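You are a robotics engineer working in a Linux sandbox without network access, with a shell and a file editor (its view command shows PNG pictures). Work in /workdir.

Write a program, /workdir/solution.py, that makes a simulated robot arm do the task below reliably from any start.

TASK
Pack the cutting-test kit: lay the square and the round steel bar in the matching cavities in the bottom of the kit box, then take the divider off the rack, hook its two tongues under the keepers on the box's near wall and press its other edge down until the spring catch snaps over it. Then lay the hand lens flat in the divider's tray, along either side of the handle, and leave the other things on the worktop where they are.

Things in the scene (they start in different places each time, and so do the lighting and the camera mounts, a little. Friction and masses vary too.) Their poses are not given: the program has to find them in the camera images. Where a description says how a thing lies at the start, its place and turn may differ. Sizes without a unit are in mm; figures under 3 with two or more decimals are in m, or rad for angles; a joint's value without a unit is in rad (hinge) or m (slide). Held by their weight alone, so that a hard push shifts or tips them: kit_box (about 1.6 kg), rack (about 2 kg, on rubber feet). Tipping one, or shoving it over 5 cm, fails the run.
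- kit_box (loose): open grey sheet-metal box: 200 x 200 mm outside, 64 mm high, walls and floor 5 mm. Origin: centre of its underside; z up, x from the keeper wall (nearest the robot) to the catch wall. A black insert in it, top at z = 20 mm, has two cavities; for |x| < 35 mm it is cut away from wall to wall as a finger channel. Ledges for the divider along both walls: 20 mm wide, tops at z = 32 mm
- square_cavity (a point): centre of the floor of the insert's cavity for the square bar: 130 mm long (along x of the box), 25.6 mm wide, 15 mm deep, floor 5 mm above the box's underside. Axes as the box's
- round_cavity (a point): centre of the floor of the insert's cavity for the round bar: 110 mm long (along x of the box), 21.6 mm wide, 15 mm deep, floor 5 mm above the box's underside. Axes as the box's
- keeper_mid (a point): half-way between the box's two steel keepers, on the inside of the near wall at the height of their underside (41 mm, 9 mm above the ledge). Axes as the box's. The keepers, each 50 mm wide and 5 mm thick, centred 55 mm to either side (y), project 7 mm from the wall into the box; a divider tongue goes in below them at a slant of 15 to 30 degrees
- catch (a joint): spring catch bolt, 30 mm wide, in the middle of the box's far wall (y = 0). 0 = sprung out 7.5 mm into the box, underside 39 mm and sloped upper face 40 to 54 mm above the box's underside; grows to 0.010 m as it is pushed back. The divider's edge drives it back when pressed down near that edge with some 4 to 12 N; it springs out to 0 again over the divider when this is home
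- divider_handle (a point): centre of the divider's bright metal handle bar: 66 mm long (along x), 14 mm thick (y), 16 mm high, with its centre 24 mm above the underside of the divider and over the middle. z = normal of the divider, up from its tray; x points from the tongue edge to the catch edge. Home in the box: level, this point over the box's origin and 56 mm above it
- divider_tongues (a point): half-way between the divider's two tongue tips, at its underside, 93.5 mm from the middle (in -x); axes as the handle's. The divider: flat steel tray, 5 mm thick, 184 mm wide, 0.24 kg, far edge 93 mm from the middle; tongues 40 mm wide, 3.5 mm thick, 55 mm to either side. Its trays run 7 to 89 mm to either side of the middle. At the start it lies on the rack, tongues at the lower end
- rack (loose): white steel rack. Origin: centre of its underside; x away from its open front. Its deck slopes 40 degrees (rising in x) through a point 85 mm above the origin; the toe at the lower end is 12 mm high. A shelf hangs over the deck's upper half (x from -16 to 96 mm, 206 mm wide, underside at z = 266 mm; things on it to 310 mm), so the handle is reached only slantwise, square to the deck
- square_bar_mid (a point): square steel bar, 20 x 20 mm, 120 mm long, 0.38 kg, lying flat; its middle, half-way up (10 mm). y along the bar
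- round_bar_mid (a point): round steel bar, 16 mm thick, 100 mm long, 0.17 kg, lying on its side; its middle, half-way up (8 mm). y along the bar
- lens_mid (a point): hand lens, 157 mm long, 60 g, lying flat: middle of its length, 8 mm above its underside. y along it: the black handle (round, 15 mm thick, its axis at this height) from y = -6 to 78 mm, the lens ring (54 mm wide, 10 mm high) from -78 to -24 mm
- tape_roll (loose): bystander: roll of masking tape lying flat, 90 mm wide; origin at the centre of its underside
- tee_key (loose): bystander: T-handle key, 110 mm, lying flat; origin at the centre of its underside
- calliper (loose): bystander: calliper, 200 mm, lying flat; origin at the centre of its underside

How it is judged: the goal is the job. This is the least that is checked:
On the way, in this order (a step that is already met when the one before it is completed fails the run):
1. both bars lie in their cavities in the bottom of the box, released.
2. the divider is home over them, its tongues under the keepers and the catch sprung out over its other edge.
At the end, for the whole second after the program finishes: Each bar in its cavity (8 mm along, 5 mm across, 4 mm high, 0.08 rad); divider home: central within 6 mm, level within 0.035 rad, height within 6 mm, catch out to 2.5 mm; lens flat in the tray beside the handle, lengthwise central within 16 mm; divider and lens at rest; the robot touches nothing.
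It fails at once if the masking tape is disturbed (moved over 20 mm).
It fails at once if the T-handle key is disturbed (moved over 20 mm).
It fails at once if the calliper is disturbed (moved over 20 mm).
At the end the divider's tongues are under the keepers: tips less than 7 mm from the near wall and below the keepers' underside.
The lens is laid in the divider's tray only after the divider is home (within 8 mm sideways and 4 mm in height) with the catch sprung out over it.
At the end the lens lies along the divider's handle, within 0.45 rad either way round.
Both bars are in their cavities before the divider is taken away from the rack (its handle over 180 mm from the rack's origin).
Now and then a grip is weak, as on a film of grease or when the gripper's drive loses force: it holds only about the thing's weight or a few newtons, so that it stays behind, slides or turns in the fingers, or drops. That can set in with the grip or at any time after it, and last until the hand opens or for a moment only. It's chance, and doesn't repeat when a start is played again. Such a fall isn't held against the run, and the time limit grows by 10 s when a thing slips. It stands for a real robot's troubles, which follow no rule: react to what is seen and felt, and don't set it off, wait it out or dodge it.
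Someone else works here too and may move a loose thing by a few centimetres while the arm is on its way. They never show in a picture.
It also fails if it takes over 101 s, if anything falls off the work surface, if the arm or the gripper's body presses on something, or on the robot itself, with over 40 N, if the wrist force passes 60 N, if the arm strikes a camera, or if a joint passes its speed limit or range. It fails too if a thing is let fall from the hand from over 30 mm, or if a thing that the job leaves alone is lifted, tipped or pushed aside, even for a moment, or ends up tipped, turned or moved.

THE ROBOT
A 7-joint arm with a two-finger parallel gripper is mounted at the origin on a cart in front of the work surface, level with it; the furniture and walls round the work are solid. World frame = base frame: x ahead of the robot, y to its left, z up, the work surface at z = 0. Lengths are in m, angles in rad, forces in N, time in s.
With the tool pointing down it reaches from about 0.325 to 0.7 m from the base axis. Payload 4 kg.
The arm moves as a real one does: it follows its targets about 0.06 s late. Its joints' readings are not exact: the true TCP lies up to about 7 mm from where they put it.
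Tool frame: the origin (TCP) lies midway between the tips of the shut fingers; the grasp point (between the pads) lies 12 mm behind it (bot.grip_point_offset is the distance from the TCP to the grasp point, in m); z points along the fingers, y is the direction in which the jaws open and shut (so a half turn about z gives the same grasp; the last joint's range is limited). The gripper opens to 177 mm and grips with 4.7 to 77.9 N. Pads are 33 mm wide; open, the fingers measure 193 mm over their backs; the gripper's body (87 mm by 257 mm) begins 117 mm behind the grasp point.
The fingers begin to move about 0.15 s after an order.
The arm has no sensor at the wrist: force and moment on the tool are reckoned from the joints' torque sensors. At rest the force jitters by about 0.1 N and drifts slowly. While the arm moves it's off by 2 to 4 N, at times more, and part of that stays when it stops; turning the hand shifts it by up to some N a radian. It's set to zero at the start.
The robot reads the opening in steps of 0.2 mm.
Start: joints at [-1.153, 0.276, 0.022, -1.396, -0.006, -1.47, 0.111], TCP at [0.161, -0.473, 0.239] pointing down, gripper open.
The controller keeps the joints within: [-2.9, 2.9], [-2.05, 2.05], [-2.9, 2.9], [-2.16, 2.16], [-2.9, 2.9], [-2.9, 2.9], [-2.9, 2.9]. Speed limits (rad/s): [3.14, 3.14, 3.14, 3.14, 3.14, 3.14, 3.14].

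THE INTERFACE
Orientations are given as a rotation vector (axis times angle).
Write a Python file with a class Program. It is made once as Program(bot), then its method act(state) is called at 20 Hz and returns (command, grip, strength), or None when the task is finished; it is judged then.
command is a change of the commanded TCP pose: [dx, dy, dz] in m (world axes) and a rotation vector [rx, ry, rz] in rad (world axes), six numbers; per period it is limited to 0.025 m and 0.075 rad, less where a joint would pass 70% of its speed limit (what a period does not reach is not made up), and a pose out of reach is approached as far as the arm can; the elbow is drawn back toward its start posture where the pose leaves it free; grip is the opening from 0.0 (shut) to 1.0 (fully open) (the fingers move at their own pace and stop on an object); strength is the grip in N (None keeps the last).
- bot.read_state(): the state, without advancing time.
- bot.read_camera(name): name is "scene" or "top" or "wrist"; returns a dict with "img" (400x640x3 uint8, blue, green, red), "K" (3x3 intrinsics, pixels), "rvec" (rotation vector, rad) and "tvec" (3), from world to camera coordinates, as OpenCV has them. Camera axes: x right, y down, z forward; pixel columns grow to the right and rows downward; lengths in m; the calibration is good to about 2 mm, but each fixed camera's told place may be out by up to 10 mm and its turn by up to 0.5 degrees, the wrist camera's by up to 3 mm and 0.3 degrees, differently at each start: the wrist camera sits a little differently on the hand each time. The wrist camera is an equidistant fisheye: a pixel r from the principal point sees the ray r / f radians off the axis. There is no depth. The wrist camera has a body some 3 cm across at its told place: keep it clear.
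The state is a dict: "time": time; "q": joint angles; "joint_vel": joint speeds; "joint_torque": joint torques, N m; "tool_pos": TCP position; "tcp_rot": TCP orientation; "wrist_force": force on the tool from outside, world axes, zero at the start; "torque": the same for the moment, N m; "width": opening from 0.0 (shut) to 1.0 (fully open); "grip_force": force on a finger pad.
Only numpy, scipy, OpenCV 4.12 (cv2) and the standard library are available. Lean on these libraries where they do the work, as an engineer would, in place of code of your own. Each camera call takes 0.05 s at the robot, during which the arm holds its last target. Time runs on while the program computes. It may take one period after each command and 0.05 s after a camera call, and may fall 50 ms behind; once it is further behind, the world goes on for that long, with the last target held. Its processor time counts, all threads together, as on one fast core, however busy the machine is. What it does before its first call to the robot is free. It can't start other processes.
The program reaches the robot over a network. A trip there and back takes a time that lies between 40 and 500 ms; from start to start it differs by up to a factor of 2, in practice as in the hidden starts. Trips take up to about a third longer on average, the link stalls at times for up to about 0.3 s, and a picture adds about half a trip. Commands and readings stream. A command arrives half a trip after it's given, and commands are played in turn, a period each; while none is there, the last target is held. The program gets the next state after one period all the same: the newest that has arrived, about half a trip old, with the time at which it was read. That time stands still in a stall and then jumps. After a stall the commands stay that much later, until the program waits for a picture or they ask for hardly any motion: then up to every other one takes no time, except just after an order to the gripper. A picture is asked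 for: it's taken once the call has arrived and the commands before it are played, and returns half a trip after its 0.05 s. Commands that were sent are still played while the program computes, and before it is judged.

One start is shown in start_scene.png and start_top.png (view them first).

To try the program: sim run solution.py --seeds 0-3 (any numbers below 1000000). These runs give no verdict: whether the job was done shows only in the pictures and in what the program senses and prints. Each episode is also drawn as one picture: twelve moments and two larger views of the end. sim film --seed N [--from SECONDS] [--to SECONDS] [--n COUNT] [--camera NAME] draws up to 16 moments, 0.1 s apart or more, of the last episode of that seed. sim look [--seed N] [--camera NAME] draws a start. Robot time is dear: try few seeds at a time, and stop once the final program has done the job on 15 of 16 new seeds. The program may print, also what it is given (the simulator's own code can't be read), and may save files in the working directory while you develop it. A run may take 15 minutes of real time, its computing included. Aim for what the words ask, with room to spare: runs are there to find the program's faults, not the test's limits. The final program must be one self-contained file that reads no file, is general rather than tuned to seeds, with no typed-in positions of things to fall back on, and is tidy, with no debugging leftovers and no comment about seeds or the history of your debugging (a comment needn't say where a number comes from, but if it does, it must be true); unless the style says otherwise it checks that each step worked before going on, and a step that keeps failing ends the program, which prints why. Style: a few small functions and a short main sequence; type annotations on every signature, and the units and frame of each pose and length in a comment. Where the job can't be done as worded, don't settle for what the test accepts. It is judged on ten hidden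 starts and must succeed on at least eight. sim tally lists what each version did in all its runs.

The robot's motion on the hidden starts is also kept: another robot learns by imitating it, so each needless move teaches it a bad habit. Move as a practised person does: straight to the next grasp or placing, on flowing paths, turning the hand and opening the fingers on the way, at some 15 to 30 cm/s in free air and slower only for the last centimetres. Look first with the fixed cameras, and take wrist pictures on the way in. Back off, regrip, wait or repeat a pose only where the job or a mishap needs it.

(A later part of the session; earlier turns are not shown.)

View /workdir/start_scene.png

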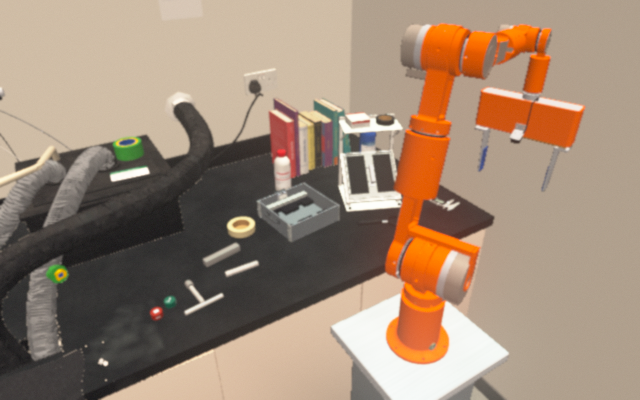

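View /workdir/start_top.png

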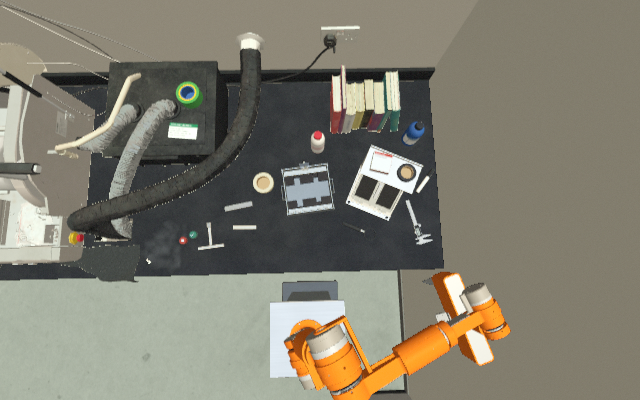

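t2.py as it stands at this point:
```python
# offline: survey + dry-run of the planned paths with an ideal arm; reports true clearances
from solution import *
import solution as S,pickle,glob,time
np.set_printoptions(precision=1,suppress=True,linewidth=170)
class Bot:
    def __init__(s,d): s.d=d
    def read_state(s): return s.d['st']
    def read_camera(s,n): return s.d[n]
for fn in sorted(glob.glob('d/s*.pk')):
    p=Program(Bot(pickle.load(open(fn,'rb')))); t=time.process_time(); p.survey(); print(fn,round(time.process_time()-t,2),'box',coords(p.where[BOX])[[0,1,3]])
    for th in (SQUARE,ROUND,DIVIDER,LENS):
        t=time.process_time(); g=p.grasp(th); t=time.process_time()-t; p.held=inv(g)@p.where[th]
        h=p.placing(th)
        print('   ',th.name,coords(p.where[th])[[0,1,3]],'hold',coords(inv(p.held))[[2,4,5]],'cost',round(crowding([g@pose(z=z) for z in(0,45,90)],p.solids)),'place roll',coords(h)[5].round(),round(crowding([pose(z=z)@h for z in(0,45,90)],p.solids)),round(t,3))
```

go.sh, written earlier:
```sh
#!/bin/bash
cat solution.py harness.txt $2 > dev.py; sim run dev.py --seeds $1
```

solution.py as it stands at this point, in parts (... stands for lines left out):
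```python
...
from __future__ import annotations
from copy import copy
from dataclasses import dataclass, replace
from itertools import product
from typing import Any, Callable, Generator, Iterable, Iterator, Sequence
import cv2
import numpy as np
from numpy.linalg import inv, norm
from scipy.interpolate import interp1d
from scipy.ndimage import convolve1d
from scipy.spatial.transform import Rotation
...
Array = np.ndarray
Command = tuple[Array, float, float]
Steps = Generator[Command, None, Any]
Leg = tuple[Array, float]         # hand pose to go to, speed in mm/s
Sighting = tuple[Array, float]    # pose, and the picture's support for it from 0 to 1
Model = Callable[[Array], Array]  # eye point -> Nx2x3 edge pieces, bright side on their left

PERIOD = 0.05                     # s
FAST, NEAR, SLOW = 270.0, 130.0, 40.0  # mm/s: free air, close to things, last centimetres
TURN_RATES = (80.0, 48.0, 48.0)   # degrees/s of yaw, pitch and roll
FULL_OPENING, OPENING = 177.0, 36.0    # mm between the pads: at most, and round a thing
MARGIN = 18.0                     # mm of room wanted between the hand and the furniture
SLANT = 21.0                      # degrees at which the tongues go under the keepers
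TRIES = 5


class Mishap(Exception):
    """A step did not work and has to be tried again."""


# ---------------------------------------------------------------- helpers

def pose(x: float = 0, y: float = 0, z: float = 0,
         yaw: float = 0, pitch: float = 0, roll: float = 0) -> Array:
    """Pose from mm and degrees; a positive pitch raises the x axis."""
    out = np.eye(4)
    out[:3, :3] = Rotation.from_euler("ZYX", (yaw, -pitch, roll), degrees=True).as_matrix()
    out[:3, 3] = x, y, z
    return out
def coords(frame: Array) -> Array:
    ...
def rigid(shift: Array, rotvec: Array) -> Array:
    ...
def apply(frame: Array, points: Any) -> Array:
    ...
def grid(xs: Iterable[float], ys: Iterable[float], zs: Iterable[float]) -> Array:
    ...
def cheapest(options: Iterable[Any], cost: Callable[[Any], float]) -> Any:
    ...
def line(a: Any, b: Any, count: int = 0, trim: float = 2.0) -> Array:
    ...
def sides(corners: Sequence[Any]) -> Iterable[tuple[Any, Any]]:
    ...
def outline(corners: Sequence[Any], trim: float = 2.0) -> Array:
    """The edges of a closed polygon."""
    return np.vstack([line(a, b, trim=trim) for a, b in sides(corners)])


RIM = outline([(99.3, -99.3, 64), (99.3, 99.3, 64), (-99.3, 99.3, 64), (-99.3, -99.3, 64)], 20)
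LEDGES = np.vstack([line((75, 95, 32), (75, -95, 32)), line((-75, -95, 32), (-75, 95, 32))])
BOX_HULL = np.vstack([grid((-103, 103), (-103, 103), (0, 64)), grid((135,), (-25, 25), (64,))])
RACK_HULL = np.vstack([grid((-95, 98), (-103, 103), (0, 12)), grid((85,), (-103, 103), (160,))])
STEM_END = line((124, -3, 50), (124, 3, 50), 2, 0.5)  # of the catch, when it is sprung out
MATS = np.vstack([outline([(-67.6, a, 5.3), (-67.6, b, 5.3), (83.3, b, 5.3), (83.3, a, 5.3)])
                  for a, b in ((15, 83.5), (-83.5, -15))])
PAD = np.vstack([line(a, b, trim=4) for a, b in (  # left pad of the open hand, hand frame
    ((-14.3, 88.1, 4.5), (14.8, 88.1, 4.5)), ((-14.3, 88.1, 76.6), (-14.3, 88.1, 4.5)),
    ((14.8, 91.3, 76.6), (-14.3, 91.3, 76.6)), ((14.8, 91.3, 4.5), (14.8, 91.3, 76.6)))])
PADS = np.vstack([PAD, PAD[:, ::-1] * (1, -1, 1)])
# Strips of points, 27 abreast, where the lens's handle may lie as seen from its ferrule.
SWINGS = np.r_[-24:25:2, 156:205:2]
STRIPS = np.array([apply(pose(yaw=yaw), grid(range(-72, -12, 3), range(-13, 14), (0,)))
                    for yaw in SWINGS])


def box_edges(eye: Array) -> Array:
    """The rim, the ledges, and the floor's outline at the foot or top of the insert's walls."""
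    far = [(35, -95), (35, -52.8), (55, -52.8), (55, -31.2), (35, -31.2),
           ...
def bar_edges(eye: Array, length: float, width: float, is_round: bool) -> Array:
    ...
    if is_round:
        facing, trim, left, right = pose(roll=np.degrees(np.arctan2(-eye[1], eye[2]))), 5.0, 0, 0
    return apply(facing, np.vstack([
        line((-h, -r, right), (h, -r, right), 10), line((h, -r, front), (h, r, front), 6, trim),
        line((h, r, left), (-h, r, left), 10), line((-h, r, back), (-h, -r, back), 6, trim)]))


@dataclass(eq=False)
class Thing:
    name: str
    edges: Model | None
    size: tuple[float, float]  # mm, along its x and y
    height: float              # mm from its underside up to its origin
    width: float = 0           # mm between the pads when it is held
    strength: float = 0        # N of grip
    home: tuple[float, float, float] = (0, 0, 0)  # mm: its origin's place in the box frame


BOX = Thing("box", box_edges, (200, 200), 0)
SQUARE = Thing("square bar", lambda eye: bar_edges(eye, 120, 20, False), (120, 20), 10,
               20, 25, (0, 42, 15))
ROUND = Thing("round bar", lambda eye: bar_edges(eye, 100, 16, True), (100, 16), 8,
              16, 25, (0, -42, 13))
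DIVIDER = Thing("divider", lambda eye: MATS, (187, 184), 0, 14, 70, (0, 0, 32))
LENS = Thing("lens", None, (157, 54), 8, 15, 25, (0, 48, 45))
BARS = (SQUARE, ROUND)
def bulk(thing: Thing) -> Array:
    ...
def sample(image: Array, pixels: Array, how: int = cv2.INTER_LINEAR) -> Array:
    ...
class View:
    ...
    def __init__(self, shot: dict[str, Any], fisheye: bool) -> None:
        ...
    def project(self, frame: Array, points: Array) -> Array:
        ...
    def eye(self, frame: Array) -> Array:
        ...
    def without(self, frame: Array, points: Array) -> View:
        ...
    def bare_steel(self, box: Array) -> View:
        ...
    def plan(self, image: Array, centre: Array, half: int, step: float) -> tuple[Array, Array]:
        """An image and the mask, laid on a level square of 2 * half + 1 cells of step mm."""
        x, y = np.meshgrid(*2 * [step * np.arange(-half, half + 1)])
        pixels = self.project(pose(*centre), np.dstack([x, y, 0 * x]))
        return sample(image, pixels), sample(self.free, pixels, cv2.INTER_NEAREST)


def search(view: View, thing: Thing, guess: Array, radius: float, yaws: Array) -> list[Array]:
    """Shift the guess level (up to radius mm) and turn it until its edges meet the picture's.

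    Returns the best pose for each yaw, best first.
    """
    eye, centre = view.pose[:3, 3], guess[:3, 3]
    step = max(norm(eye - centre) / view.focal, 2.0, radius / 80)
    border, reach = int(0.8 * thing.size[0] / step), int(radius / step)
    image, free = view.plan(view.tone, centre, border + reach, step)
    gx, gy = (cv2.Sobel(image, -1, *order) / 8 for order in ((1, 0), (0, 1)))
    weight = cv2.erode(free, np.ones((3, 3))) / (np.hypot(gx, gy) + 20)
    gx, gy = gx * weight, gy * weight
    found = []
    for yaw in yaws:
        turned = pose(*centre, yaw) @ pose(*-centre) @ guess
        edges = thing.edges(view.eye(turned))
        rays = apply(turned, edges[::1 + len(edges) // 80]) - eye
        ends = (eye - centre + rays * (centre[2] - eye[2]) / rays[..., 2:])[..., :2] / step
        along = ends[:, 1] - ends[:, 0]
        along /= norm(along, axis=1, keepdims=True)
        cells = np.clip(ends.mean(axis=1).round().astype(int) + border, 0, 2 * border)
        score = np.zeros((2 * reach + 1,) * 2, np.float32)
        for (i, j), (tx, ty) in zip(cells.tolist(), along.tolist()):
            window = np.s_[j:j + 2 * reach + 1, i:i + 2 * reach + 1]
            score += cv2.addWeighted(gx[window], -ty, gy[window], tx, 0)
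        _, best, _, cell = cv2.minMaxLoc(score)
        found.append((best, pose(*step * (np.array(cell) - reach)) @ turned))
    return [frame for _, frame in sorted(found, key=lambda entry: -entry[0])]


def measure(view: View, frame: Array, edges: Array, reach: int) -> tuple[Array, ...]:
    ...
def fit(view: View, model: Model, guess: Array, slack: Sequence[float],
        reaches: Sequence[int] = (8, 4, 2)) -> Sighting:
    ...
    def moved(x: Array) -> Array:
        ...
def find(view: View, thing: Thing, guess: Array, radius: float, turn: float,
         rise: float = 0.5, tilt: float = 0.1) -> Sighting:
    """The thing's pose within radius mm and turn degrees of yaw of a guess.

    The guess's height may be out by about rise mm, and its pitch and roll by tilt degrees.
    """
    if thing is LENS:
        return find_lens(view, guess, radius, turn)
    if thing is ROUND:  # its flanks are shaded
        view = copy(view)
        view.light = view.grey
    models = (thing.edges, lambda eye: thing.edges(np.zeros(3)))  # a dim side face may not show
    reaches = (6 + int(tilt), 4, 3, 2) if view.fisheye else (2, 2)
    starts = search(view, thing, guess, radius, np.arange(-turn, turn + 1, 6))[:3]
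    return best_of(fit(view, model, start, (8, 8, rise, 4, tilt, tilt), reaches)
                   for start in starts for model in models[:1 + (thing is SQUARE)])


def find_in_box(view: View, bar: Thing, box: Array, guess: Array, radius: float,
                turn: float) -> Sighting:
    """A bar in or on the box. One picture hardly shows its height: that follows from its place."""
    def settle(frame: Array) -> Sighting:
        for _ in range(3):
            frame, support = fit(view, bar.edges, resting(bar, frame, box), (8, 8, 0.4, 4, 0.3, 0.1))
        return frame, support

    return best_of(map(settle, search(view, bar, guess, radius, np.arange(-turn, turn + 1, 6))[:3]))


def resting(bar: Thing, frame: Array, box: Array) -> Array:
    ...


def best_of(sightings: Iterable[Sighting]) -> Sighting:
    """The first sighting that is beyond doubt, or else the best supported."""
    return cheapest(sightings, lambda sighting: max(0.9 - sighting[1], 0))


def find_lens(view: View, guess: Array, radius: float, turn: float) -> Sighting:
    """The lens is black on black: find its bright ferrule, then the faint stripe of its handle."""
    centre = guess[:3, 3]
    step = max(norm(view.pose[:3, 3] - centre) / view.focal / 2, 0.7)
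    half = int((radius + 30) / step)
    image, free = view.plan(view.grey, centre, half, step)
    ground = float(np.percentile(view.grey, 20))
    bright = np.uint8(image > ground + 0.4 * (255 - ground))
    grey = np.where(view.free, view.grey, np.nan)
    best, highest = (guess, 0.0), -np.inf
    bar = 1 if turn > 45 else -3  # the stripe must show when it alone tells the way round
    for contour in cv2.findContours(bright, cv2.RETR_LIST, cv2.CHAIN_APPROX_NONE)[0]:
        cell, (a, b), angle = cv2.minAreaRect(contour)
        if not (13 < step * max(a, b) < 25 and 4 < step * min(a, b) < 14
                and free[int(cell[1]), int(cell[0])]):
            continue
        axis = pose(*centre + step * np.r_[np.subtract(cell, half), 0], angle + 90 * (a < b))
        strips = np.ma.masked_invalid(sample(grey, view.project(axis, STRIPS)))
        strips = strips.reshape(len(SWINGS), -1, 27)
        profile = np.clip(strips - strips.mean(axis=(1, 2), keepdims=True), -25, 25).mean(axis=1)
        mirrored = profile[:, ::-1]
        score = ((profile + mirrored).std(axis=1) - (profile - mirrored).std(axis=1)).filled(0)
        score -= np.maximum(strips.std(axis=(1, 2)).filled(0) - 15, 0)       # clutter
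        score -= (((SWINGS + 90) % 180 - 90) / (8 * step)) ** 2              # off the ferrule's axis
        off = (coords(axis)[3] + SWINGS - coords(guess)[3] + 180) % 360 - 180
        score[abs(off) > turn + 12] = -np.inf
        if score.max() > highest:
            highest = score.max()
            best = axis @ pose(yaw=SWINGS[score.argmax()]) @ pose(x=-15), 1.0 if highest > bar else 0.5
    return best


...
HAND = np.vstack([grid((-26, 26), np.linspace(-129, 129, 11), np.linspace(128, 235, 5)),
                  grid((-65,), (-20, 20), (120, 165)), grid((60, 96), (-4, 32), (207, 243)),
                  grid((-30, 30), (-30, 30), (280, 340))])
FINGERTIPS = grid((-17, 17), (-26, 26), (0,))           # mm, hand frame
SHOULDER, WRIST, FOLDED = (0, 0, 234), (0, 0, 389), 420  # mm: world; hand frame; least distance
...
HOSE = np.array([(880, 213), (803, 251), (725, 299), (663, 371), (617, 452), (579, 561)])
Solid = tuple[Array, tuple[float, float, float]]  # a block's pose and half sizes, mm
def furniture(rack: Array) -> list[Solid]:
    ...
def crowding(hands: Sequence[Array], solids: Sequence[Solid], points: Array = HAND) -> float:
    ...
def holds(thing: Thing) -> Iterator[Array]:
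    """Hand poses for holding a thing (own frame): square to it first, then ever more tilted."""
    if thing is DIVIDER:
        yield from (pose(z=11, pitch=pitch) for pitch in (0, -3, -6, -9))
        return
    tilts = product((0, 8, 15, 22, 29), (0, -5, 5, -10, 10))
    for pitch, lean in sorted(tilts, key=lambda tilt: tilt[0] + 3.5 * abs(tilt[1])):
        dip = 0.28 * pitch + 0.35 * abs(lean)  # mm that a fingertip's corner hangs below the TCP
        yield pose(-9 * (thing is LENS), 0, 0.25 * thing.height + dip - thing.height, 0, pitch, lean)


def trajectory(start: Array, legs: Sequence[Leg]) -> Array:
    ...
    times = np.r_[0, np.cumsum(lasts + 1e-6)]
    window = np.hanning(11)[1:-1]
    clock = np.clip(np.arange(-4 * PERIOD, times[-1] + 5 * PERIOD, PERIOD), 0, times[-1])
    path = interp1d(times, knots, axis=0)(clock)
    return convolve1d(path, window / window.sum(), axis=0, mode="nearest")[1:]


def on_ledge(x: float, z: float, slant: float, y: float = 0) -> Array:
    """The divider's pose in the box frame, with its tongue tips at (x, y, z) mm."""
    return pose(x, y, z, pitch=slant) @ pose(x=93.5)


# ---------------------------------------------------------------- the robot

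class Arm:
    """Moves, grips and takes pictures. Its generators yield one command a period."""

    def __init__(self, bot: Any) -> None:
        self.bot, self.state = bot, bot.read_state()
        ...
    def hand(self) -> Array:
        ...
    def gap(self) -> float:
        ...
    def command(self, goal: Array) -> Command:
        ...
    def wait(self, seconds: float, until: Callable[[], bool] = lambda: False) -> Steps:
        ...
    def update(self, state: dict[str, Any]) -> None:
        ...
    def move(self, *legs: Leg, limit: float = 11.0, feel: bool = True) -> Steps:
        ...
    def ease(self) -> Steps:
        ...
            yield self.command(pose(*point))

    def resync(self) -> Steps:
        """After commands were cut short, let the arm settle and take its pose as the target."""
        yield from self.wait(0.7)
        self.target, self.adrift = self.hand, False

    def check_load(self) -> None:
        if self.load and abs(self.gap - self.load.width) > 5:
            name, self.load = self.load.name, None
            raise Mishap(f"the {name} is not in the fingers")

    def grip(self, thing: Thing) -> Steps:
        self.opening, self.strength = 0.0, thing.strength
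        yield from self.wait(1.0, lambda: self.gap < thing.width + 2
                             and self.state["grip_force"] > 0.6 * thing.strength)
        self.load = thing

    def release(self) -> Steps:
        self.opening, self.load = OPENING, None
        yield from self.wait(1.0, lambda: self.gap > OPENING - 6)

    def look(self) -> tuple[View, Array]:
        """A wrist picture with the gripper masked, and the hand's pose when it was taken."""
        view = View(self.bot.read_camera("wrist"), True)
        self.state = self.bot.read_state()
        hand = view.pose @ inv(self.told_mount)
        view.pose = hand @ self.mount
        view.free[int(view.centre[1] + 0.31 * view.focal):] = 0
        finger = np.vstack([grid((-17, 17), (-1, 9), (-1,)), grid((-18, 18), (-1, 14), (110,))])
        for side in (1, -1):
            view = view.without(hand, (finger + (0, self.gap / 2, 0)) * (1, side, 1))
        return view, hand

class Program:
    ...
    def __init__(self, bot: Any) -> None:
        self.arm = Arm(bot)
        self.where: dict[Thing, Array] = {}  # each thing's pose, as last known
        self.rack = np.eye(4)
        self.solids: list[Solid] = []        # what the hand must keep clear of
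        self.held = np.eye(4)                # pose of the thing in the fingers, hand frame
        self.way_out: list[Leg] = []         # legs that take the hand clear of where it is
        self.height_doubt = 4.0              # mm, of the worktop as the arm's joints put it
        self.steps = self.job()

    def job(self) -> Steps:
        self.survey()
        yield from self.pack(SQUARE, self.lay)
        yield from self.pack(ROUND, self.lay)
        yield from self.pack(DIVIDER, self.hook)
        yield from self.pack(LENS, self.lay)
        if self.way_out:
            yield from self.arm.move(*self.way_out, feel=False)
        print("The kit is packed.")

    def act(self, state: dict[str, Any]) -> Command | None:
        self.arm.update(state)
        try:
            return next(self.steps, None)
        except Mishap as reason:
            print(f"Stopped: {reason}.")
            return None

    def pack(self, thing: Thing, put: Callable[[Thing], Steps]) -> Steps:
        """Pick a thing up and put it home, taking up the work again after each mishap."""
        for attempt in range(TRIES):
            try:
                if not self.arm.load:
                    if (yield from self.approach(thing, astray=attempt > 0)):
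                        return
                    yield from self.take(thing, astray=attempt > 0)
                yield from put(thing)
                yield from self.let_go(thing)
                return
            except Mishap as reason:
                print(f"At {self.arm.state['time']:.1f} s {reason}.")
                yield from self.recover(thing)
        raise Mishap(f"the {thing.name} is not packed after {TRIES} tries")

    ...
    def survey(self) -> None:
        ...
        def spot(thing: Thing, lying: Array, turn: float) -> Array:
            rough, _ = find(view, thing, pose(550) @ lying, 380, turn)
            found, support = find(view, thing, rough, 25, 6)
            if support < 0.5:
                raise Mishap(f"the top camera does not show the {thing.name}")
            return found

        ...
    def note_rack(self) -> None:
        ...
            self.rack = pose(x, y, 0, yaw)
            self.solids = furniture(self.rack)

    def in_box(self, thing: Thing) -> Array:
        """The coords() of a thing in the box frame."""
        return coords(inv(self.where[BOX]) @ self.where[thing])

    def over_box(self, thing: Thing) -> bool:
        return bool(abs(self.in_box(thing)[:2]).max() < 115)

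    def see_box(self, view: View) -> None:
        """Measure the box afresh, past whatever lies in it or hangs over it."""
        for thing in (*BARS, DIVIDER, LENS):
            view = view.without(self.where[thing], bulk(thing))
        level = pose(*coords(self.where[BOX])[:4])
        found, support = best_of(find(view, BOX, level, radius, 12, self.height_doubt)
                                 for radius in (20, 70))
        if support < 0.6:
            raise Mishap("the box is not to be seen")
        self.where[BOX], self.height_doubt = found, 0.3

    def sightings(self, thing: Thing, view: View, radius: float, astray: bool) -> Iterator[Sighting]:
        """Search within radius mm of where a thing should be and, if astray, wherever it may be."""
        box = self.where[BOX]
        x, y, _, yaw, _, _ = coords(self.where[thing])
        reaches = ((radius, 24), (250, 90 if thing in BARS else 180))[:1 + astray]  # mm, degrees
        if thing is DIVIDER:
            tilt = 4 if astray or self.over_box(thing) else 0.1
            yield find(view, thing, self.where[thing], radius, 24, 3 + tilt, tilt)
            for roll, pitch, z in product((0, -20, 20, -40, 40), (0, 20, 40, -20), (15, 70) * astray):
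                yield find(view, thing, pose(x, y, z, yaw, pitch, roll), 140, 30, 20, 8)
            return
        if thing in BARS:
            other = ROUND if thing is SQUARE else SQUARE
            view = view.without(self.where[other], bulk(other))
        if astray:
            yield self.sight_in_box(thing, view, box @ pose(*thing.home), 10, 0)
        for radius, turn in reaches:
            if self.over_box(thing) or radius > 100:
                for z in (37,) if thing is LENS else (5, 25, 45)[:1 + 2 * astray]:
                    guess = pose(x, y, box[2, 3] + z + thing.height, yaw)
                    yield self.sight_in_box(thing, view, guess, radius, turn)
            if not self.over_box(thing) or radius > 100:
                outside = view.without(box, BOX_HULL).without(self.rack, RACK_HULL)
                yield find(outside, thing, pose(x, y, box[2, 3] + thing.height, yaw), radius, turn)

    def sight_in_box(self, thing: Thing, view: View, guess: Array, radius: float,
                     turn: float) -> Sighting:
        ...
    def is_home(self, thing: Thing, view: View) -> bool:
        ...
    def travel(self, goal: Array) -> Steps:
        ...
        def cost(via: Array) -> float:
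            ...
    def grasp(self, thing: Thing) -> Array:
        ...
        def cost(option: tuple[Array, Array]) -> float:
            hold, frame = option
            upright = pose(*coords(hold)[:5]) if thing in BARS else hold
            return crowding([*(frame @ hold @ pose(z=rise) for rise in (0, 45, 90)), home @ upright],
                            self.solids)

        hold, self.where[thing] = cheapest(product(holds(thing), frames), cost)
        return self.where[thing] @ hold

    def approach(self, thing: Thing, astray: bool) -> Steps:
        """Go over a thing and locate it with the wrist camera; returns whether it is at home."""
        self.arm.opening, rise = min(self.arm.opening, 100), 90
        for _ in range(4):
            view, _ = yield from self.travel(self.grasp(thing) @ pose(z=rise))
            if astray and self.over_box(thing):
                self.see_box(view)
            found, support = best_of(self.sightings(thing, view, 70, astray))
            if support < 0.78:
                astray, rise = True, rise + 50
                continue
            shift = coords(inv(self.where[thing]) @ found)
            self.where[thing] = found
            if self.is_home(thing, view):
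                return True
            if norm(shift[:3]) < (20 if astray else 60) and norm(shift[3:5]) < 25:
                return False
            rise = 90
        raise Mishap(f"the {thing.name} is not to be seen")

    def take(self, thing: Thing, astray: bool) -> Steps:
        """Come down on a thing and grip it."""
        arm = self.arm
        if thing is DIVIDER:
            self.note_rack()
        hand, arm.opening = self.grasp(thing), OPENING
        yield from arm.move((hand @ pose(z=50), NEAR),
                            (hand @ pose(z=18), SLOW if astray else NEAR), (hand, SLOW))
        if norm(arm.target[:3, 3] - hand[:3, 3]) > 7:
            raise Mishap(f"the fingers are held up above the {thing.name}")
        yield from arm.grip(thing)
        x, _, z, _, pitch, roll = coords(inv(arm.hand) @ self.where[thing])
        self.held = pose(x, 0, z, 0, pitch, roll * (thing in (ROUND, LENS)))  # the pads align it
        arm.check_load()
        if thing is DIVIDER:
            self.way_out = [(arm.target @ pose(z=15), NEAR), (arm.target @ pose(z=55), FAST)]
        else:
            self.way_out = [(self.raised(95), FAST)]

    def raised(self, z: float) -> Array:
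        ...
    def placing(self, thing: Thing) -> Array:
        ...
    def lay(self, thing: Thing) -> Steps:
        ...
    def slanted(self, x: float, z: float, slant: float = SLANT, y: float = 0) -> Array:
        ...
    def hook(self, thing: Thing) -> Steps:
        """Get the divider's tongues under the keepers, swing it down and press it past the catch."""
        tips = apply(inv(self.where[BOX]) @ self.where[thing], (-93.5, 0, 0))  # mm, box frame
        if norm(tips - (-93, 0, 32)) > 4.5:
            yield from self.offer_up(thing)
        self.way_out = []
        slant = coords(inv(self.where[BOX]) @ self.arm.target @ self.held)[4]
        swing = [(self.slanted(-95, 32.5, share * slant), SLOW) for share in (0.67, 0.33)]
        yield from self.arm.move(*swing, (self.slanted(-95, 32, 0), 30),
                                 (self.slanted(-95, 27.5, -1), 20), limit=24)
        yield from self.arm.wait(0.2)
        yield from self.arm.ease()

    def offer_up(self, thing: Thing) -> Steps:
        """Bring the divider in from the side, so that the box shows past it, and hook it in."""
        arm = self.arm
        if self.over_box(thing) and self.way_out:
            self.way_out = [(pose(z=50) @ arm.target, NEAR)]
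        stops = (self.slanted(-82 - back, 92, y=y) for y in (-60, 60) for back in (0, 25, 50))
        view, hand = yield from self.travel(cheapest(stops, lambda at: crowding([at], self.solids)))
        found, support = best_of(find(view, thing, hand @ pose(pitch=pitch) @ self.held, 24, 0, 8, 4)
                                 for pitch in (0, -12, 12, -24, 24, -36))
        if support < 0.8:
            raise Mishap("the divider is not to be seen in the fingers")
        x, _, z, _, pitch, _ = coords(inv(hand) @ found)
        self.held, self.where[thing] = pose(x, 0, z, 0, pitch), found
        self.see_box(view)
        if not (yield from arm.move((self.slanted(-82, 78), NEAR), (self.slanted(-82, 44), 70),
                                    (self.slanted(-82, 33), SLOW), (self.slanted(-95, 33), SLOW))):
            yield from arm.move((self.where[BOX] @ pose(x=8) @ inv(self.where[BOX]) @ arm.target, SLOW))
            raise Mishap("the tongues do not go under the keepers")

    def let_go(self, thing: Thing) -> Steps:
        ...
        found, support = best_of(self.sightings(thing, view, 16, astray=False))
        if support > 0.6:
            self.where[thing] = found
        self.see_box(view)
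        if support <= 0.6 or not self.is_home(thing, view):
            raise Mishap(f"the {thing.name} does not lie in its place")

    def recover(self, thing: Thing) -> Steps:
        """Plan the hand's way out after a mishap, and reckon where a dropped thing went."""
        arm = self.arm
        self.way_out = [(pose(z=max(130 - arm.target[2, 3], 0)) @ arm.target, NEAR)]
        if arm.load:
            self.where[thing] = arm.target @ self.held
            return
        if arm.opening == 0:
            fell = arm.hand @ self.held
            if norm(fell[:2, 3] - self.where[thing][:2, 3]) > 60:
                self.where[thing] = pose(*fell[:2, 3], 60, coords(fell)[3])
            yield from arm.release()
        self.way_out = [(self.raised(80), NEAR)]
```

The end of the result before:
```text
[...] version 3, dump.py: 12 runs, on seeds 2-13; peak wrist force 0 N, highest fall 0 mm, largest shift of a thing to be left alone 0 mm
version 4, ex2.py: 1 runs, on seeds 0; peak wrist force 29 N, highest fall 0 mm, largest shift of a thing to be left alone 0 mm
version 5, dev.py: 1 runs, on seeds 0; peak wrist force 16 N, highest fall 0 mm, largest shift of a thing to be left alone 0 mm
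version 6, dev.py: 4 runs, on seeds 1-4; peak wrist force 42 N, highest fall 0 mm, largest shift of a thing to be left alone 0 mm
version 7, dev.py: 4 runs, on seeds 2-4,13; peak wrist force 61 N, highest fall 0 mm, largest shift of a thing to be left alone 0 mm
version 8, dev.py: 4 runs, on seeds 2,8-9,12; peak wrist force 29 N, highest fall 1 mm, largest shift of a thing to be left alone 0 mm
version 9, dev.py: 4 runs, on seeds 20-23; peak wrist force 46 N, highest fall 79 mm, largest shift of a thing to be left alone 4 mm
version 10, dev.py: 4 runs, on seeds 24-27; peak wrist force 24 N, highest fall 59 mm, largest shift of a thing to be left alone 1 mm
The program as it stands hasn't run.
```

```bash
cd /workdir && cat > e.py <<'EOF'
exec(open('ed.py').read())
rep('''    """A step did not work and has to be tried again."""
''','''    """A step did not work and has to be tried again."""


class Failure(Exception):
    """The job cannot go on."""
''')
rep('''        except Mishap as reason:
            print(f"Stopped''','''        except Failure as reason:
            print(f"Stopped''')
rep('raise Mishap(f"the {thing.name} is not packed','raise Failure(f"the {thing.name} is not packed')
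rep('raise Mishap(f"the top camera','raise Failure(f"the top camera')
between('def on_ledge(','# ---------------------------------------------------------------- the robot','')
between('    def approach(','    def take(','''    def vantages(self, thing: Thing) -> Iterator[tuple[Array, float]]:
        """Where else to seek a thing that does not show: its supposed pose, and from how far (mm)."""
        last = self.where[thing]
        x, y, _, yaw, _, _ = coords(last)
        fallen = pose(x, y, thing.height, yaw)
        if thing is DIVIDER and not self.over_box(thing):
            fallen = self.rack @ pose(x=-190)  # slid off the deck
        return iter([(fallen, 140), (last, 160), (fallen, 210)])

    def approach(self, thing: Thing, astray: bool) -> Steps:
        """Go over a thing and locate it with the wrist camera; returns whether it is at home."""
        self.arm.opening = min(self.arm.opening, 100)
        rise, vantages = 90, self.vantages(thing)  # mm from the grasp back to the lookout
        for _ in range(6):
            view, _ = yield from self.travel(self.grasp(thing) @ pose(z=rise))
            if astray and self.over_box(thing):
                self.see_box(view)
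            found, support = best_of(self.sightings(thing, view, 70, astray))
            if support < 0.78:
                astray, (self.where[thing], rise) = True, next(vantages, (found, 0))
                if not rise:
                    break
                continue
            shift = coords(inv(self.where[thing]) @ found)
            self.where[thing], rise = found, 90
            if self.is_home(thing, view):
                return True
            if norm(shift[:3]) < (20 if astray else 60) and norm(shift[3:5]) < 25:
                return False
        raise Failure(f"the {thing.name} is not to be seen")

''')
save()
EOF
python3 e.py; (echo "PLAN={'divider':(.35,.8)}"; cat inj.txt) > i3.txt; ./go.sh 26,28 i3.txt 2>&1 | tail -150
```

```text
seed 26: ran (46.18 s, 0.09 s of it while the program computed)
  peaks (forces smoothed over 0.04 s; joint_speed as a share of its limit): {'wrist_N': 24.7, 'joint_speed': 0.51}
  printed:
        4.2 square bar [401.3 291.1   9.3  81.3   0.   -0. ] moved [ 9.1 -4.6 -0.9  0.6  0.  -0. ] 1.0
        8.2 box        [585.9  13.9  -1.3   4.1  -0.    0. ] moved [14.7 -0.8 -1.5  0.9 -0.   0. ] 0.99
       10.4 square bar in box [ 1.1 41.8 15.1 -0.  -0.   0. ] 0.96
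       10.4 box        [585.4  13.2  -1.4   4.   -0.1   0. ] moved [-0.5 -0.7 -0.1 -0.1 -0.1  0. ] 0.95
       12.8 round bar  [523.2 309.9   7.3 117.3  -0.    0. ] moved [ 9.5 -2.   0.7  0.8 -0.   0. ] 1.0
       17.2 box        [586.   13.5  -1.1   4.2  -0.1   0.1] moved [ 0.6  0.3  0.3  0.2 -0.1  0.1] 0.99
       19.3 round bar  in box [  0.  -41.9  13.1  -0.1  -0.    0. ] 0.97
       19.3 box        [585.4  13.3  -1.1   4.1  -0.1   0.1] moved [-0.5 -0.1  0.  -0.1 -0.1  0.1] 0.98
       21.3 divider    [ 605.5 -267.2   85.6  -16.4   40.    -0. ] moved [18.7 -4.7  0.6  0.8  0.  -0. ] 0.98
      INJECT divider 0.79 [ 577. -169.  160.   -8.   29.    0.]
    At 24.4 s the divider is not in the fingers.
       26.0 divider    [ 631.6 -172.6   60.8  -16.5   -1.    -1.3] moved [ 47.1 -33.1   0.8 -11.3  -1.   -1.3] 0.22
       26.0 divider    [566.3 -51.8  62.5 -44.3  -0.1   0.3] moved [-18.3  87.8  47.5 -39.1  -0.1   0.3] 0.98
       27.2 box        [587.   14.   -1.1   4.1  -0.    0. ] moved [ 1.6  0.7  0.  -0.  -0.   0. ] 0.96
       27.2 divider    [566.8 -51.1  62.3 -44.4   0.1   0.4] moved [ 0.5  0.7 -0.2 -0.1  0.2  0.1] 0.97
       31.5 divider    [595.9 -49.3 126.4   4.2  21.   -0.3] moved [-0.5  0.1  0.2 -0.1 -0.  -0. ] 0.97
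       31.5 box        [586.8  13.7  -1.    4.2  -0.    0.1] moved [-0.2 -0.3  0.   0.1 -0.   0.1] 0.95
       36.5 divider    [587.2  13.6  30.5   4.    0.3   0.2] moved [ 0.2  0.1 -0.4 -0.1  0.8  0.2] 0.97
       36.5 box        [585.8  13.1  -1.3   4.    0.1   0. ] moved [-1.  -0.6 -0.2 -0.2  0.1  0. ] 0.97
       38.3 lens       [ 436.1 -162.     6.7  -66.8   -0.     0. ] moved [17.8 -6.2  0.  -0.8  0.   0. ] 1.0
       42.2 box        [586.   14.1  -1.4   4.    0.1   0. ] moved [ 0.2  1.  -0.1  0.   0.1  0. ] 0.97
       44.1 lens       [581.2  64.1  43.6   4.   -0.    0. ] moved [-1.3  2.1  0.  -0.   0.   0. ] 1.0
       44.1 box        [585.6  13.7  -1.5   4.    0.1   0. ] moved [-0.4 -0.5 -0.1 -0.1  0.1  0. ] 0.97
    The kit is packed.
    /workdir/d/r204586_66.pk
seed 28: ran (53.86 s, 0.28 s of it while the program computed)
  peaks (forces smoothed over 0.04 s; joint_speed as a share of its limit): {'wrist_N': 25.69, 'joint_speed': 0.61}
  printed:
        4.4 square bar [555.1 264.5   9.8  76.2   0.   -0. ] moved [ 3.7 -6.4 -0.7  0.1  0.  -0. ] 1.0
        8.3 box        [554.1  58.2  -1.3  -7.5   0.    0. ] moved [ 5.9 -5.4 -1.8  0.1  0.   0. ] 0.99
       10.5 square bar in box [-1.  41.8 15.1 -0.  -0.   0. ] 0.96
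       10.5 box        [553.1  57.9  -1.3  -7.5   0.1   0. ] moved [-0.9 -0.2  0.  -0.   0.1  0. ] 0.97
       12.6 round bar  [493.1 273.7   6.9  77.5  -0.    0. ] moved [ 4.  -5.9  0.2  0.1 -0.   0. ] 1.0
       16.6 box        [554.2  57.4  -1.   -7.5   0.1   0.1] moved [ 1.1 -0.6  0.3  0.1  0.1  0.1] 0.99
       18.8 round bar  in box [ -0.7 -42.2  13.1   0.1   0.    0. ] 0.97
       18.8 box        [553.3  57.4  -0.8  -7.5   0.1   0.1] moved [-1.   0.   0.2 -0.1  0.1  0.1] 0.98
       21.0 divider    [ 619.5 -303.3   85.1    0.3   40.    -0.1] moved [  4.6 -10.8   0.1   0.1   0.   -0.1] 0.98
      INJECT divider 0.65 [ 571. -240.  135.   -1.   36.   -0.]
    At 23.9 s the divider is not in the fingers.
       25.6 divider    [ 628.7 -214.6   62.8    0.5  -24.8   -7.3] moved [ 55.9  -9.    2.8   3.5 -24.8  -7.3] 0.37
       25.6 divider    [ 435.9 -135.    -3.3  -20.     0.6    0.3] moved [-136.9   70.6  -18.3  -16.9    0.6    0.3] 0.95
       27.0 divider    [ 435.9 -134.7   -1.8  -19.9    0.7    0.1] moved [-0.1  0.2  1.5  0.   0.1 -0.2] 0.97
       31.1 divider    [548.8  -2.3 123.7  -7.4  20.9  -0.1] moved [-1.   0.1  0.   0.  -0.1 -0.2] 0.97
       31.1 box        [557.4  63.8  -0.6 -10.3   0.    0.1] moved [ 4.2  6.4  0.2 -2.8  0.   0.1] 0.95
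       36.2 divider    [557.7  64.1  30.4 -10.6   0.5   0.2] moved [ 0.4  0.  -0.4 -0.1  1.1  0. ] 0.96
       36.2 box        [556.2  63.5  -1.3 -10.6   0.1   0. ] moved [-1.2 -0.2 -0.6 -0.3  0.1  0. ] 0.97
       38.4 lens       [ 420.2 -231.     6.7 -110.4   -0.     0. ] moved [0. 0. 0. 0. 0. 0.] 0.0
       39.2 lens       [564.9 110.7  43.8 -10.6   0.1   0. ] moved [0. 0. 0. 0. 0. 0.] 0.0
       39.2 lens       [ 420.2 -231.     6.7 -110.4   -0.     0. ] moved [0. 0. 0. 0. 0. 0.] 0.0
       39.2 lens       [ 355.9 -237.5   43.7  -29.1   -0.     0. ] moved [-64.3  -6.5   0.   81.4   0.    0. ] 1.0
       39.2 lens       [ 351.3 -231.4    6.7  -29.1   -0.     0. ] moved [-68.9  -0.4   0.   81.4   0.    0. ] 1.0
       41.2 lens       [520.9  77.4  43.8  -0.   -0.    0. ] moved [-44.  -33.2   0.   10.6  -0.1  -0. ] 0.5
       41.2 lens       [ 351.  -231.4    6.7  -28.3   -0.     0. ] moved [-0.3  0.   0.   0.8  0.   0. ] 1.0
    At 43.5 s the lens is not in the fingers.
       44.9 lens       [519.5  76.4  43.8  -0.   -0.    0. ] moved [-45.5 -34.3   0.   10.6  -0.1  -0. ] 0.5
       44.9 lens       [ 350.  -230.3    6.7  -28.6   -0.     0. ] moved [-1.   1.1  0.  -0.3  0.   0. ] 1.0
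       49.9 box        [556.4  64.2  -1.5 -10.6   0.1   0. ] moved [ 0.3  0.6 -0.2  0.   0.1  0. ] 0.97
       51.8 lens       [563.4 110.9  43.5  -9.5  -0.    0. ] moved [-1.7 -0.4  0.   1.1  0.   0. ] 1.0
       51.8 box        [556.   63.8  -1.5 -10.6   0.2  -0. ] moved [-0.4 -0.3  0.  -0.   0.2 -0. ] 0.97
    The kit is packed.
    /workdir/d/r204866_67.pk
seed 26 drawn, picture: /workdir/pics/film_39_26.png
seed 28 drawn, picture: /workdir/pics/film_39_28.png
2 run
```

```bash
cd /workdir && cat > e.py <<'EOF'
exec(open('ed.py').read())
rep('''    bar = 1 if turn > 45 else -3  # the stripe must show when it alone tells the way round
''','''    enough = 1 if turn > 45 else -3  # the stripe must show when it alone tells the way round
''')
rep('''        score -= np.maximum(strips.std(axis=(1, 2)).filled(0) - 15, 0)       # clutter
        score -= (((SWINGS + 90) % 180 - 90) / (8 * step)) ** 2              # off the ferrule's axis
''','''        score -= np.maximum(strips.std(axis=(1, 2)).filled(0) - 15, 0)  # clutter
        score -= (((SWINGS + 90) % 180 - 90) / (8 * step)) ** 2         # off the ferrule's axis
''')
rep('''            highest = score.max()
            best = axis @ pose(yaw=SWINGS[score.argmax()]) @ pose(x=-15), 1.0 if highest > bar else 0.5
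''','''            highest, swing = score.max(), SWINGS[score.argmax()]
            best = axis @ pose(yaw=swing) @ pose(x=-15), 1.0 if highest > enough else 0.5
''')
rep('''                    for yaw in SWINGS])''','''                   for yaw in SWINGS])''')
rep('''# Strips of points, 27 abreast, where the lens's handle may lie as seen from its ferrule.
SWINGS = np.r_[-24:25:2, 156:205:2]
''','''# Strips of points, 27 abreast, where the lens's handle may lie (mm, frame of its ferrule).
SWINGS = np.r_[-24:25:2, 156:205:2]  # degrees
''')
rep('''@dataclass(eq=False)
class Thing:
''','''@dataclass(eq=False)
class Thing:
    """What is known of a thing beforehand."""

''')
rep('''        for _ in range(3):
            frame, support = fit(view, bar.edges, resting(bar, frame, box), (8, 8, 0.4, 4, 0.3, 0.1))
        return frame, support

    return best_of(map(settle, search(view, bar, guess, radius, np.arange(-turn, turn + 1, 6))[:3]))
''','''        for _ in range(3):
            frame, support = fit(view, bar.edges, resting(bar, frame, box), slack)
        return frame, support

    slack = (8, 8, 0.4, 4, 0.3, 0.1)
    return best_of(map(settle, search(view, bar, guess, radius, turn)))
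''')
rep('''def search(view: View, thing: Thing, guess: Array, radius: float, yaws: Array) -> list[Array]:
    """Shift the guess level (up to radius mm) and turn it until its edges meet the picture's.

    Returns the best pose for each yaw, best first.
    """''','''def search(view: View, thing: Thing, guess: Array, radius: float, turn: float) -> list[Array]:
    """The three poses within radius mm and turn degrees of a guess that best meet the picture."""''')
rep("    for yaw in yaws:\n","    for yaw in np.arange(-turn, turn + 1, 6):\n")
rep("sorted(found, key=lambda entry: -entry[0])]","sorted(found, key=lambda entry: -entry[0])[:3]]")
rep("    starts = search(view, thing, guess, radius, np.arange(-turn, turn + 1, 6))[:3]\n","    starts = search(view, thing, guess, radius, turn)\n")
rep('''        yield pose(-9 * (thing is LENS), 0, 0.25 * thing.height + dip - thing.height, 0, pitch, lean)
''','''        yield pose(-9 * (thing is LENS), 0, dip - 0.75 * thing.height, 0, pitch, lean)
''')
between('    def check_load(','    def look(','''    def check_load(self) -> None:
        """Notice that the fingers have shut because their load is gone."""
        if self.load and self.gap < self.load.width - 5:
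            name, self.load = self.load.name, None
            raise Mishap(f"the {name} is not in the fingers")

    def grip(self, thing: Thing) -> Steps:
        """Shut the fingers on a thing, and check by their gap that they have it squarely."""
        self.opening, self.strength = 0.0, thing.strength
        yield from self.wait(1.0, lambda: self.gap < thing.width + 2
                             and self.state["grip_force"] > 0.6 * thing.strength)
        if abs(self.gap - thing.width) > 5:
            yield from self.release()
            raise Mishap(f"the fingers have missed the {thing.name}")
        self.load = thing

    def release(self) -> Steps:
        """Open the fingers just enough to clear what they held."""
        self.opening, self.load = OPENING, None
        yield from self.wait(1.0, lambda: self.gap > OPENING - 6)

''')
rep('''  # the pads align it
        arm.check_load()
''','''  # the pads align it
''')
rep("        self.rack = np.eye(4)\n","        self.rack = np.eye(4)                # the rack's pose, as last known\n")
rep('''    def job(self) -> Steps:
''','''    def job(self) -> Steps:
        """The main sequence."""
''')
rep('''    def act(self, state: dict[str, Any]) -> Command | None:
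''','''    def act(self, state: dict[str, Any]) -> Command | None:
        """The command for the next period, or None once the job is done or given up."""
''')
rep('''    def over_box(self, thing: Thing) -> bool:
''','''    def over_box(self, thing: Thing) -> bool:
        """Whether a thing, as last known, is in, on or above the box."""
''')
rep('''                     turn: float) -> Sighting:
        box = self.where[BOX]
''','''                     turn: float) -> Sighting:
        """A bar or the lens inside the box, within radius mm and turn degrees of a guess."""
        box = self.where[BOX]
''')
rep('''    def sightings(self, thing: Thing, view: View, radius: float, astray: bool) -> Iterator[Sighting]:
        """Search within radius mm of where a thing should be and, if astray, wherever it may be."""
''','''    def sightings(self, thing: Thing, view: View, radius: float,
                  astray: bool) -> Iterator[Sighting]:
        """Search within radius mm of where a thing should be and, if astray, further afield."""
''')
rep('''            for roll, pitch, z in product((0, -20, 20, -40, 40), (0, 20, 40, -20), (15, 70) * astray):
                yield find(view, thing, pose(x, y, z, yaw, pitch, roll), 140, 30, 20, 8)
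            return
''','''            if astray:
                for roll, pitch, z in product((0, -20, 20, -40, 40), (0, 20, 40, -20), (15, 70)):
                    yield find(view, thing, pose(x, y, z, yaw, pitch, roll), 140, 30, 20, 8)
            return
''')
rep('''            return crowding([*(frame @ hold @ pose(z=rise) for rise in (0, 45, 90)), home @ upright],
                            self.solids)
''','''            way_in = [frame @ hold @ pose(z=rise) for rise in (0, 45, 90)]
            return crowding([*way_in, home @ upright], self.solids)
''')
between('    def vantages(','    def take(','''    def lookouts(self, thing: Thing) -> list[tuple[Array, float]]:
        """Where else to seek a thing: poses that it may have, and how far to stand off (mm)."""
        last = self.where[thing]
        x, y, _, yaw, _, _ = coords(last)
        fallen = pose(x, y, thing.height, yaw)
        if thing is DIVIDER and not self.over_box(thing):
            fallen = self.rack @ pose(x=-190)  # slid off the deck
        return [(fallen, 140), (last, 160), (fallen, 210)]

    def approach(self, thing: Thing, astray: bool) -> Steps:
        """Go over a thing and locate it with the wrist camera; returns whether it is at home."""
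        self.arm.opening = min(self.arm.opening, 100)
        stand_off, lookouts = STAND_OFF, self.lookouts(thing)
        for _ in range(6):
            view, _ = yield from self.travel(self.grasp(thing) @ pose(z=stand_off))
            if astray and self.over_box(thing):
                self.see_box(view)
            found, support = best_of(self.sightings(thing, view, 70, astray))
            if support >= 0.78:
                shift = coords(inv(self.where[thing]) @ found)
                self.where[thing], stand_off = found, STAND_OFF
                if self.is_home(thing, view):
                    return True
                if norm(shift[:3]) < (20 if astray else 60) and norm(shift[3:5]) < 25:
                    return False
            elif lookouts:
                astray, (self.where[thing], stand_off) = True, lookouts.pop(0)
            else:
                break
        raise Failure(f"the {thing.name} is not to be found")

''')
rep('''SLANT = 21.0 ''','''STAND_OFF = 90.0                  # mm short of a grasp at which the wrist camera looks
SLANT = 21.0 ''')
rep('''        found, support = best_of(find(view, thing, hand @ pose(pitch=pitch) @ self.held, 24, 0, 8, 4)
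                                 for pitch in (0, -12, 12, -24, 24, -36))
''','''        guesses = (hand @ pose(pitch=pitch) @ self.held for pitch in (0, -12, 12, -24, 24, -36))
        found, support = best_of(find(view, thing, guess, 24, 0, 8, 4) for guess in guesses)
''')
rep('''            yield from arm.move((self.where[BOX] @ pose(x=8) @ inv(self.where[BOX]) @ arm.target, SLOW))
''','''            yield from arm.move((pose(*8 * self.where[BOX][:3, 0]) @ arm.target, SLOW))
''')
between('    def recover(',None,'''    def recover(self, thing: Thing) -> Steps:
        """Plan the hand's way out after a mishap, and reckon where a dropped thing went."""
        arm = self.arm
        if arm.load:
            self.where[thing] = arm.target @ self.held
            self.way_out = [(pose(z=max(130 - arm.target[2, 3], 0)) @ arm.target, NEAR)]
            return
        if arm.opening == 0:  # shut on nothing: the thing has stayed behind or fallen
            x, y, _, yaw, _, _ = coords(arm.hand @ self.held)
            if norm(self.where[thing][:2, 3] - (x, y)) > 60:
                self.where[thing] = pose(x, y, 60, yaw)
            yield from arm.release()
        self.way_out = [(self.raised(80), NEAR)]
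''')
save()
EOF
python3 e.py; awk 'length>100{print FILENAME":"FNR": "length}' solution.py; python3 -m pyflakes solution.py 2>&1 | head; python3 - <<'EOF'
import ast
t=ast.parse(open('/workdir/solution.py').read())
for n in ast.walk(t):
    if isinstance(n,ast.FunctionDef):
        if n.returns is None or any(a.annotation is None and a.arg!='self' for a in n.args.args): print('ann',n.name)
        if not ast.get_docstring(n): print('doc',n.name)
EOF
wc -l solution.py; python3 t2.py | tail -16
```

```text
solution.py:835: 101
doc __init__
doc moved
doc settle
doc __init__
doc __init__
doc spot
doc cost
doc cost
892 solution.py
    lens [ 397.7 -239.1  -86. ] hold [-6. -0.  0.] cost 0 place roll -0.0 0 0.003
d/s17538285.pk 0.31 box [596.  -22.3  -8.1]
    square bar [479.4 259.9  99.5] hold [-7.5 -0.  -0. ] cost 0 place roll -0.0 0 0.002
    round bar [537.3 206.   94.4] hold [-6. -0. -0.] cost 0 place roll -0.0 0 0.002
    divider [ 557.2 -322.7  -31.3] hold [11. -3. -0.] cost 0 place roll -0.0 0 0.002
    lens [ 378.4 -254.8  -98. ] hold [-6. -0.  0.] cost 0 place roll -0.0 0 0.001
d/s17543773.pk 0.25 box [589.6  38.9  -4. ]
    square bar [517.9 248.6  94.5] hold [-7.5 -0.  -0. ] cost 0 place roll 0.0 0 0.003
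    round bar [396.2 262.4  92. ] hold [-6. -0. -0.] cost 0 place roll 0.0 0 0.002
    divider [ 671.9 -218.2  -19.2] hold [11. -0.  0.] cost 0 place roll 0.0 0 0.001
    lens [ 485.6 -168.9  -69.4] hold [-6. -0.  0.] cost 0 place roll 0.0 0 0.002
d/s17544572.pk 0.27 box [570.3  75.6  -5.8]
    square bar [583.4 333.7  95.5] hold [  4.1  29.  -10. ] cost 6 place roll -10.0 0 0.098
    round bar [438.3 269.6  78.1] hold [-6. -0.  0.] cost 0 place roll 0.0 0 0.004
    divider [ 613.8 -311.5  -19.4] hold [11. -0.  0.] cost 0 place roll 0.0 0 0.002
    lens [ 455.6 -126.   -98. ] hold [-6. -0.  0.] cost 0 place roll 0.0 0 0.004
```

```bash
cd /workdir && cat > e.py <<'EOF'
exec(open('ed.py').read())
rep('''        yield from self.wait(1.0, lambda: self.gap < thing.width + 2
                             and self.state["grip_force"] > 0.6 * thing.strength)
''','''        yield from self.wait(1.5, lambda: self.gap < thing.width + 2)
        yield from self.wait(0.4, lambda: self.state["grip_force"] > 0.6 * thing.strength)
''')
rep("self.wait(1.0, lambda: self.gap > OPENING - 6)","self.wait(1.5, lambda: self.gap > OPENING - 6)")
rep('''"""Get the divider's tongues under the keepers, swing it down and press it past the catch."""''','''"""Get the divider's tongues under the keepers, swing it down, press it past the catch."""''')
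save()
EOF
python3 e.py; cat sh.py; python3 sh.py d/r204866_67.pk 41.5 44 2
```

```text
import sys,pickle,cv2,numpy as np
np.set_printoptions(precision=1,suppress=True,linewidth=200)
d=pickle.load(open(sys.argv[1],'rb'))
if len(sys.argv)==2:
    I=[]
    for n,c,st,w in d['pics'][2:]:
        im=c['img'].copy(); cv2.putText(im,f"{st['time']:.1f}",(5,390),0,.8,(255,255,255),2); I.append(im)
    I+= [0*I[0]]*(-len(I)%3)
    cv2.imwrite('v.png',np.vstack([np.hstack(I[i:i+3]) for i in range(0,len(I),3)]))
else:
    from solution import *
    for st,t,o,l in d['log'][::int(sys.argv[4]) if len(sys.argv)>4 else 1]:
        if float(sys.argv[2])<=st['time']<=float(sys.argv[3]):
            h=coords(rigid(1000*st['tool_pos'],st['tcp_rot'])@pose(roll=180))
            print(f"{st['time']:.2f}",t,h-t,st['wrist_force'],f"{st['width']*177:.1f} {st['grip_force']:.0f} q4 {st['q'][3]:.2f} q6 {st['q'][5]:.2f}",o,l)
41.56 [ 343.2 -227.1   58.2  -28.5   -0.     0. ] [ 1.3 -0.7 27.  -0.4  0.2 -0. ] [0.7 0.7 1.4] 36.0 0 q4 -1.92 q6 -1.01 36.0 None
41.66 [ 343.1 -227.1   45.2  -28.3   -0.     0. ] [ 1.2 -0.4 29.6 -0.3  0.2 -0. ] [ 0.2 -0.8  2.2] 36.0 0 q4 -1.93 q6 -0.98 36.0 None
41.76 [ 343.1 -227.1   32.7  -28.3   -0.     0. ] [ 1.1 -0.1 29.2 -0.1  0.1 -0. ] [-1.3  1.7  2.6] 36.0 0 q4 -1.95 q6 -0.94 36.0 None
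41.86 [ 343.1 -227.1   22.4  -28.3   -0.     0. ] [ 1.1  0.  26.4  0.1  0.1 -0. ] [-1.5  0.2 -0.2] 36.0 0 q4 -1.97 q6 -0.91 36.0 None
41.96 [ 343.1 -227.1   15.5  -28.3   -0.     0. ] [ 1.3  0.2 20.6  0.2  0.1 -0. ] [-0.1  0.9  1.5] 36.0 0 q4 -1.98 q6 -0.87 36.0 None
42.06 [ 343.1 -227.1   10.9  -28.3   -0.     0. ] [ 1.4  0.4 14.   0.2  0.1 -0. ] [-1.   0.5  1.8] 36.0 0 q4 -2.00 q6 -0.84 36.0 None
42.16 [ 343.1 -227.1    6.9  -28.3   -0.     0. ] [ 1.2  0.5 10.1  0.2  0.1 -0. ] [-0.7  1.1 -0.2] 36.0 0 q4 -2.01 q6 -0.82 36.0 None
42.26 [ 343.1 -227.1    3.5  -28.3   -0.     0. ] [ 1.   0.3  8.4  0.1  0.1 -0. ] [-1.1 -0.9  2.8] 36.0 0 q4 -2.01 q6 -0.81 36.0 None
42.36 [ 343.1 -227.1    1.5  -28.3   -0.     0. ] [ 0.8  0.2  6.4  0.1  0.1 -0. ] [1.6 0.8 0.2] 36.0 0 q4 -2.02 q6 -0.79 36.0 None
42.46 [ 343.1 -227.1    0.8  -28.3   -0.     0. ] [ 0.5  0.1  3.4  0.1  0.  -0. ] [0.7 0.4 2.3] 36.0 0 q4 -2.02 q6 -0.78 36.0 None
42.56 [ 343.1 -227.1    0.7  -28.3   -0.     0. ] [ 0.3 -0.1  1.   0.   0.  -0. ] [ 0.4  0.9 -0.4] 36.0 0 q4 -2.02 q6 -0.78 36.0 None
42.66 [ 343.1 -227.1    0.7  -28.3   -0.     0. ] [ 0.1 -0.3 -0.1 -0.   0.  -0. ] [ 0.2  0.4 -0.1] 36.0 0 q4 -2.02 q6 -0.77 0.0 None
42.76 [ 343.1 -227.1    0.7  -28.3   -0.     0. ] [-0.1 -0.5 -0.2 -0.1  0.  -0. ] [ 0.3  0.2 -0.1] 36.0 0 q4 -2.02 q6 -0.77 0.0 None
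42.86 [ 343.1 -227.1    0.7  -28.3   -0.     0. ] [-0.4 -0.7 -0.2 -0.1  0.  -0. ] [ 0.5  0.5 -0.6] 36.0 0 q4 -2.02 q6 -0.77 0.0 None
42.96 [ 343.1 -227.1    0.7  -28.3   -0.     0. ] [-0.4 -0.5 -0.3 -0.1 -0.  -0. ] [0.7 0.8 0. ] 27.9 0 q4 -2.02 q6 -0.77 0.0 None
43.06 [ 343.1 -227.1    1.   -28.3   -0.     0. ] [-0.4 -0.4 -0.6 -0.1 -0.  -0. ] [0.1 1.6 0.6] 14.5 25 q4 -2.02 q6 -0.77 0.0 lens
43.16 [ 343.1 -227.1    5.1  -28.3   -0.     0. ] [-0.4 -0.3 -4.7 -0.1 -0.  -0. ] [1.  1.4 1.6] 14.5 25 q4 -2.02 q6 -0.77 0.0 lens
43.26 [ 343.1 -227.1   18.6  -28.3   -0.     0. ] [ -0.4  -0.2 -18.2  -0.1  -0.   -0. ] [0.4 1.2 1.1] 14.9 5 q4 -2.02 q6 -0.77 0.0 lens
43.36 [ 343.1 -227.1   41.5  -28.3    0.     0. ] [ -1.8   0.8 -40.3  -0.1  -0.3  -0. ] [-0.7  1.8 -1.5] 14.9 3 q4 -2.02 q6 -0.78 0.0 lens
43.46 [ 343.2 -226.9   54.5  -28.3    0.     0. ] [ -2.5   1.4 -42.8  -0.1  -0.4   0.1] [-0.6 -1.3 -0.1] 9.4 0 q4 -2.01 q6 -0.81 36.0 None
43.56 [ 343.2 -226.9   54.5  -28.3    0.     0. ] [ -1.7   1.7 -22.1  -0.1  -0.4   0.1] [ 0.2  1.5 -1.5] 1.1 0 q4 -1.99 q6 -0.87 36.0 None
43.66 [ 343.2 -226.9   54.5  -28.3    0.     0. ] [-0.   1.2 -1.5  0.1 -0.1  0.1] [-0.9 -1.1  5.2] 0.4 0 q4 -1.96 q6 -0.92 36.0 None
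43.76 [ 343.2 -226.9   54.5  -28.3    0.     0. ] [ 0.   1.4 -1.1  0.1 -0.1  0.1] [-1.2  0.6 -0.5] 1.8 0 q4 -1.96 q6 -0.92 36.0 None
43.86 [ 343.2 -226.9   54.5  -28.3    0.     0. ] [-0.7  0.7 -1.1 -0.  -0.1  0. ] [0.6 1.6 0.1] 17.3 0 q4 -1.96 q6 -0.93 36.0 None
43.96 [ 343.2 -226.9   54.6  -28.3    0.     0. ] [-0.1  0.8 -1.3  0.  -0.1  0. ] [0.7 1.2 1.4] 32.9 0 q4 -1.96 q6 -0.92 36.0 None
```

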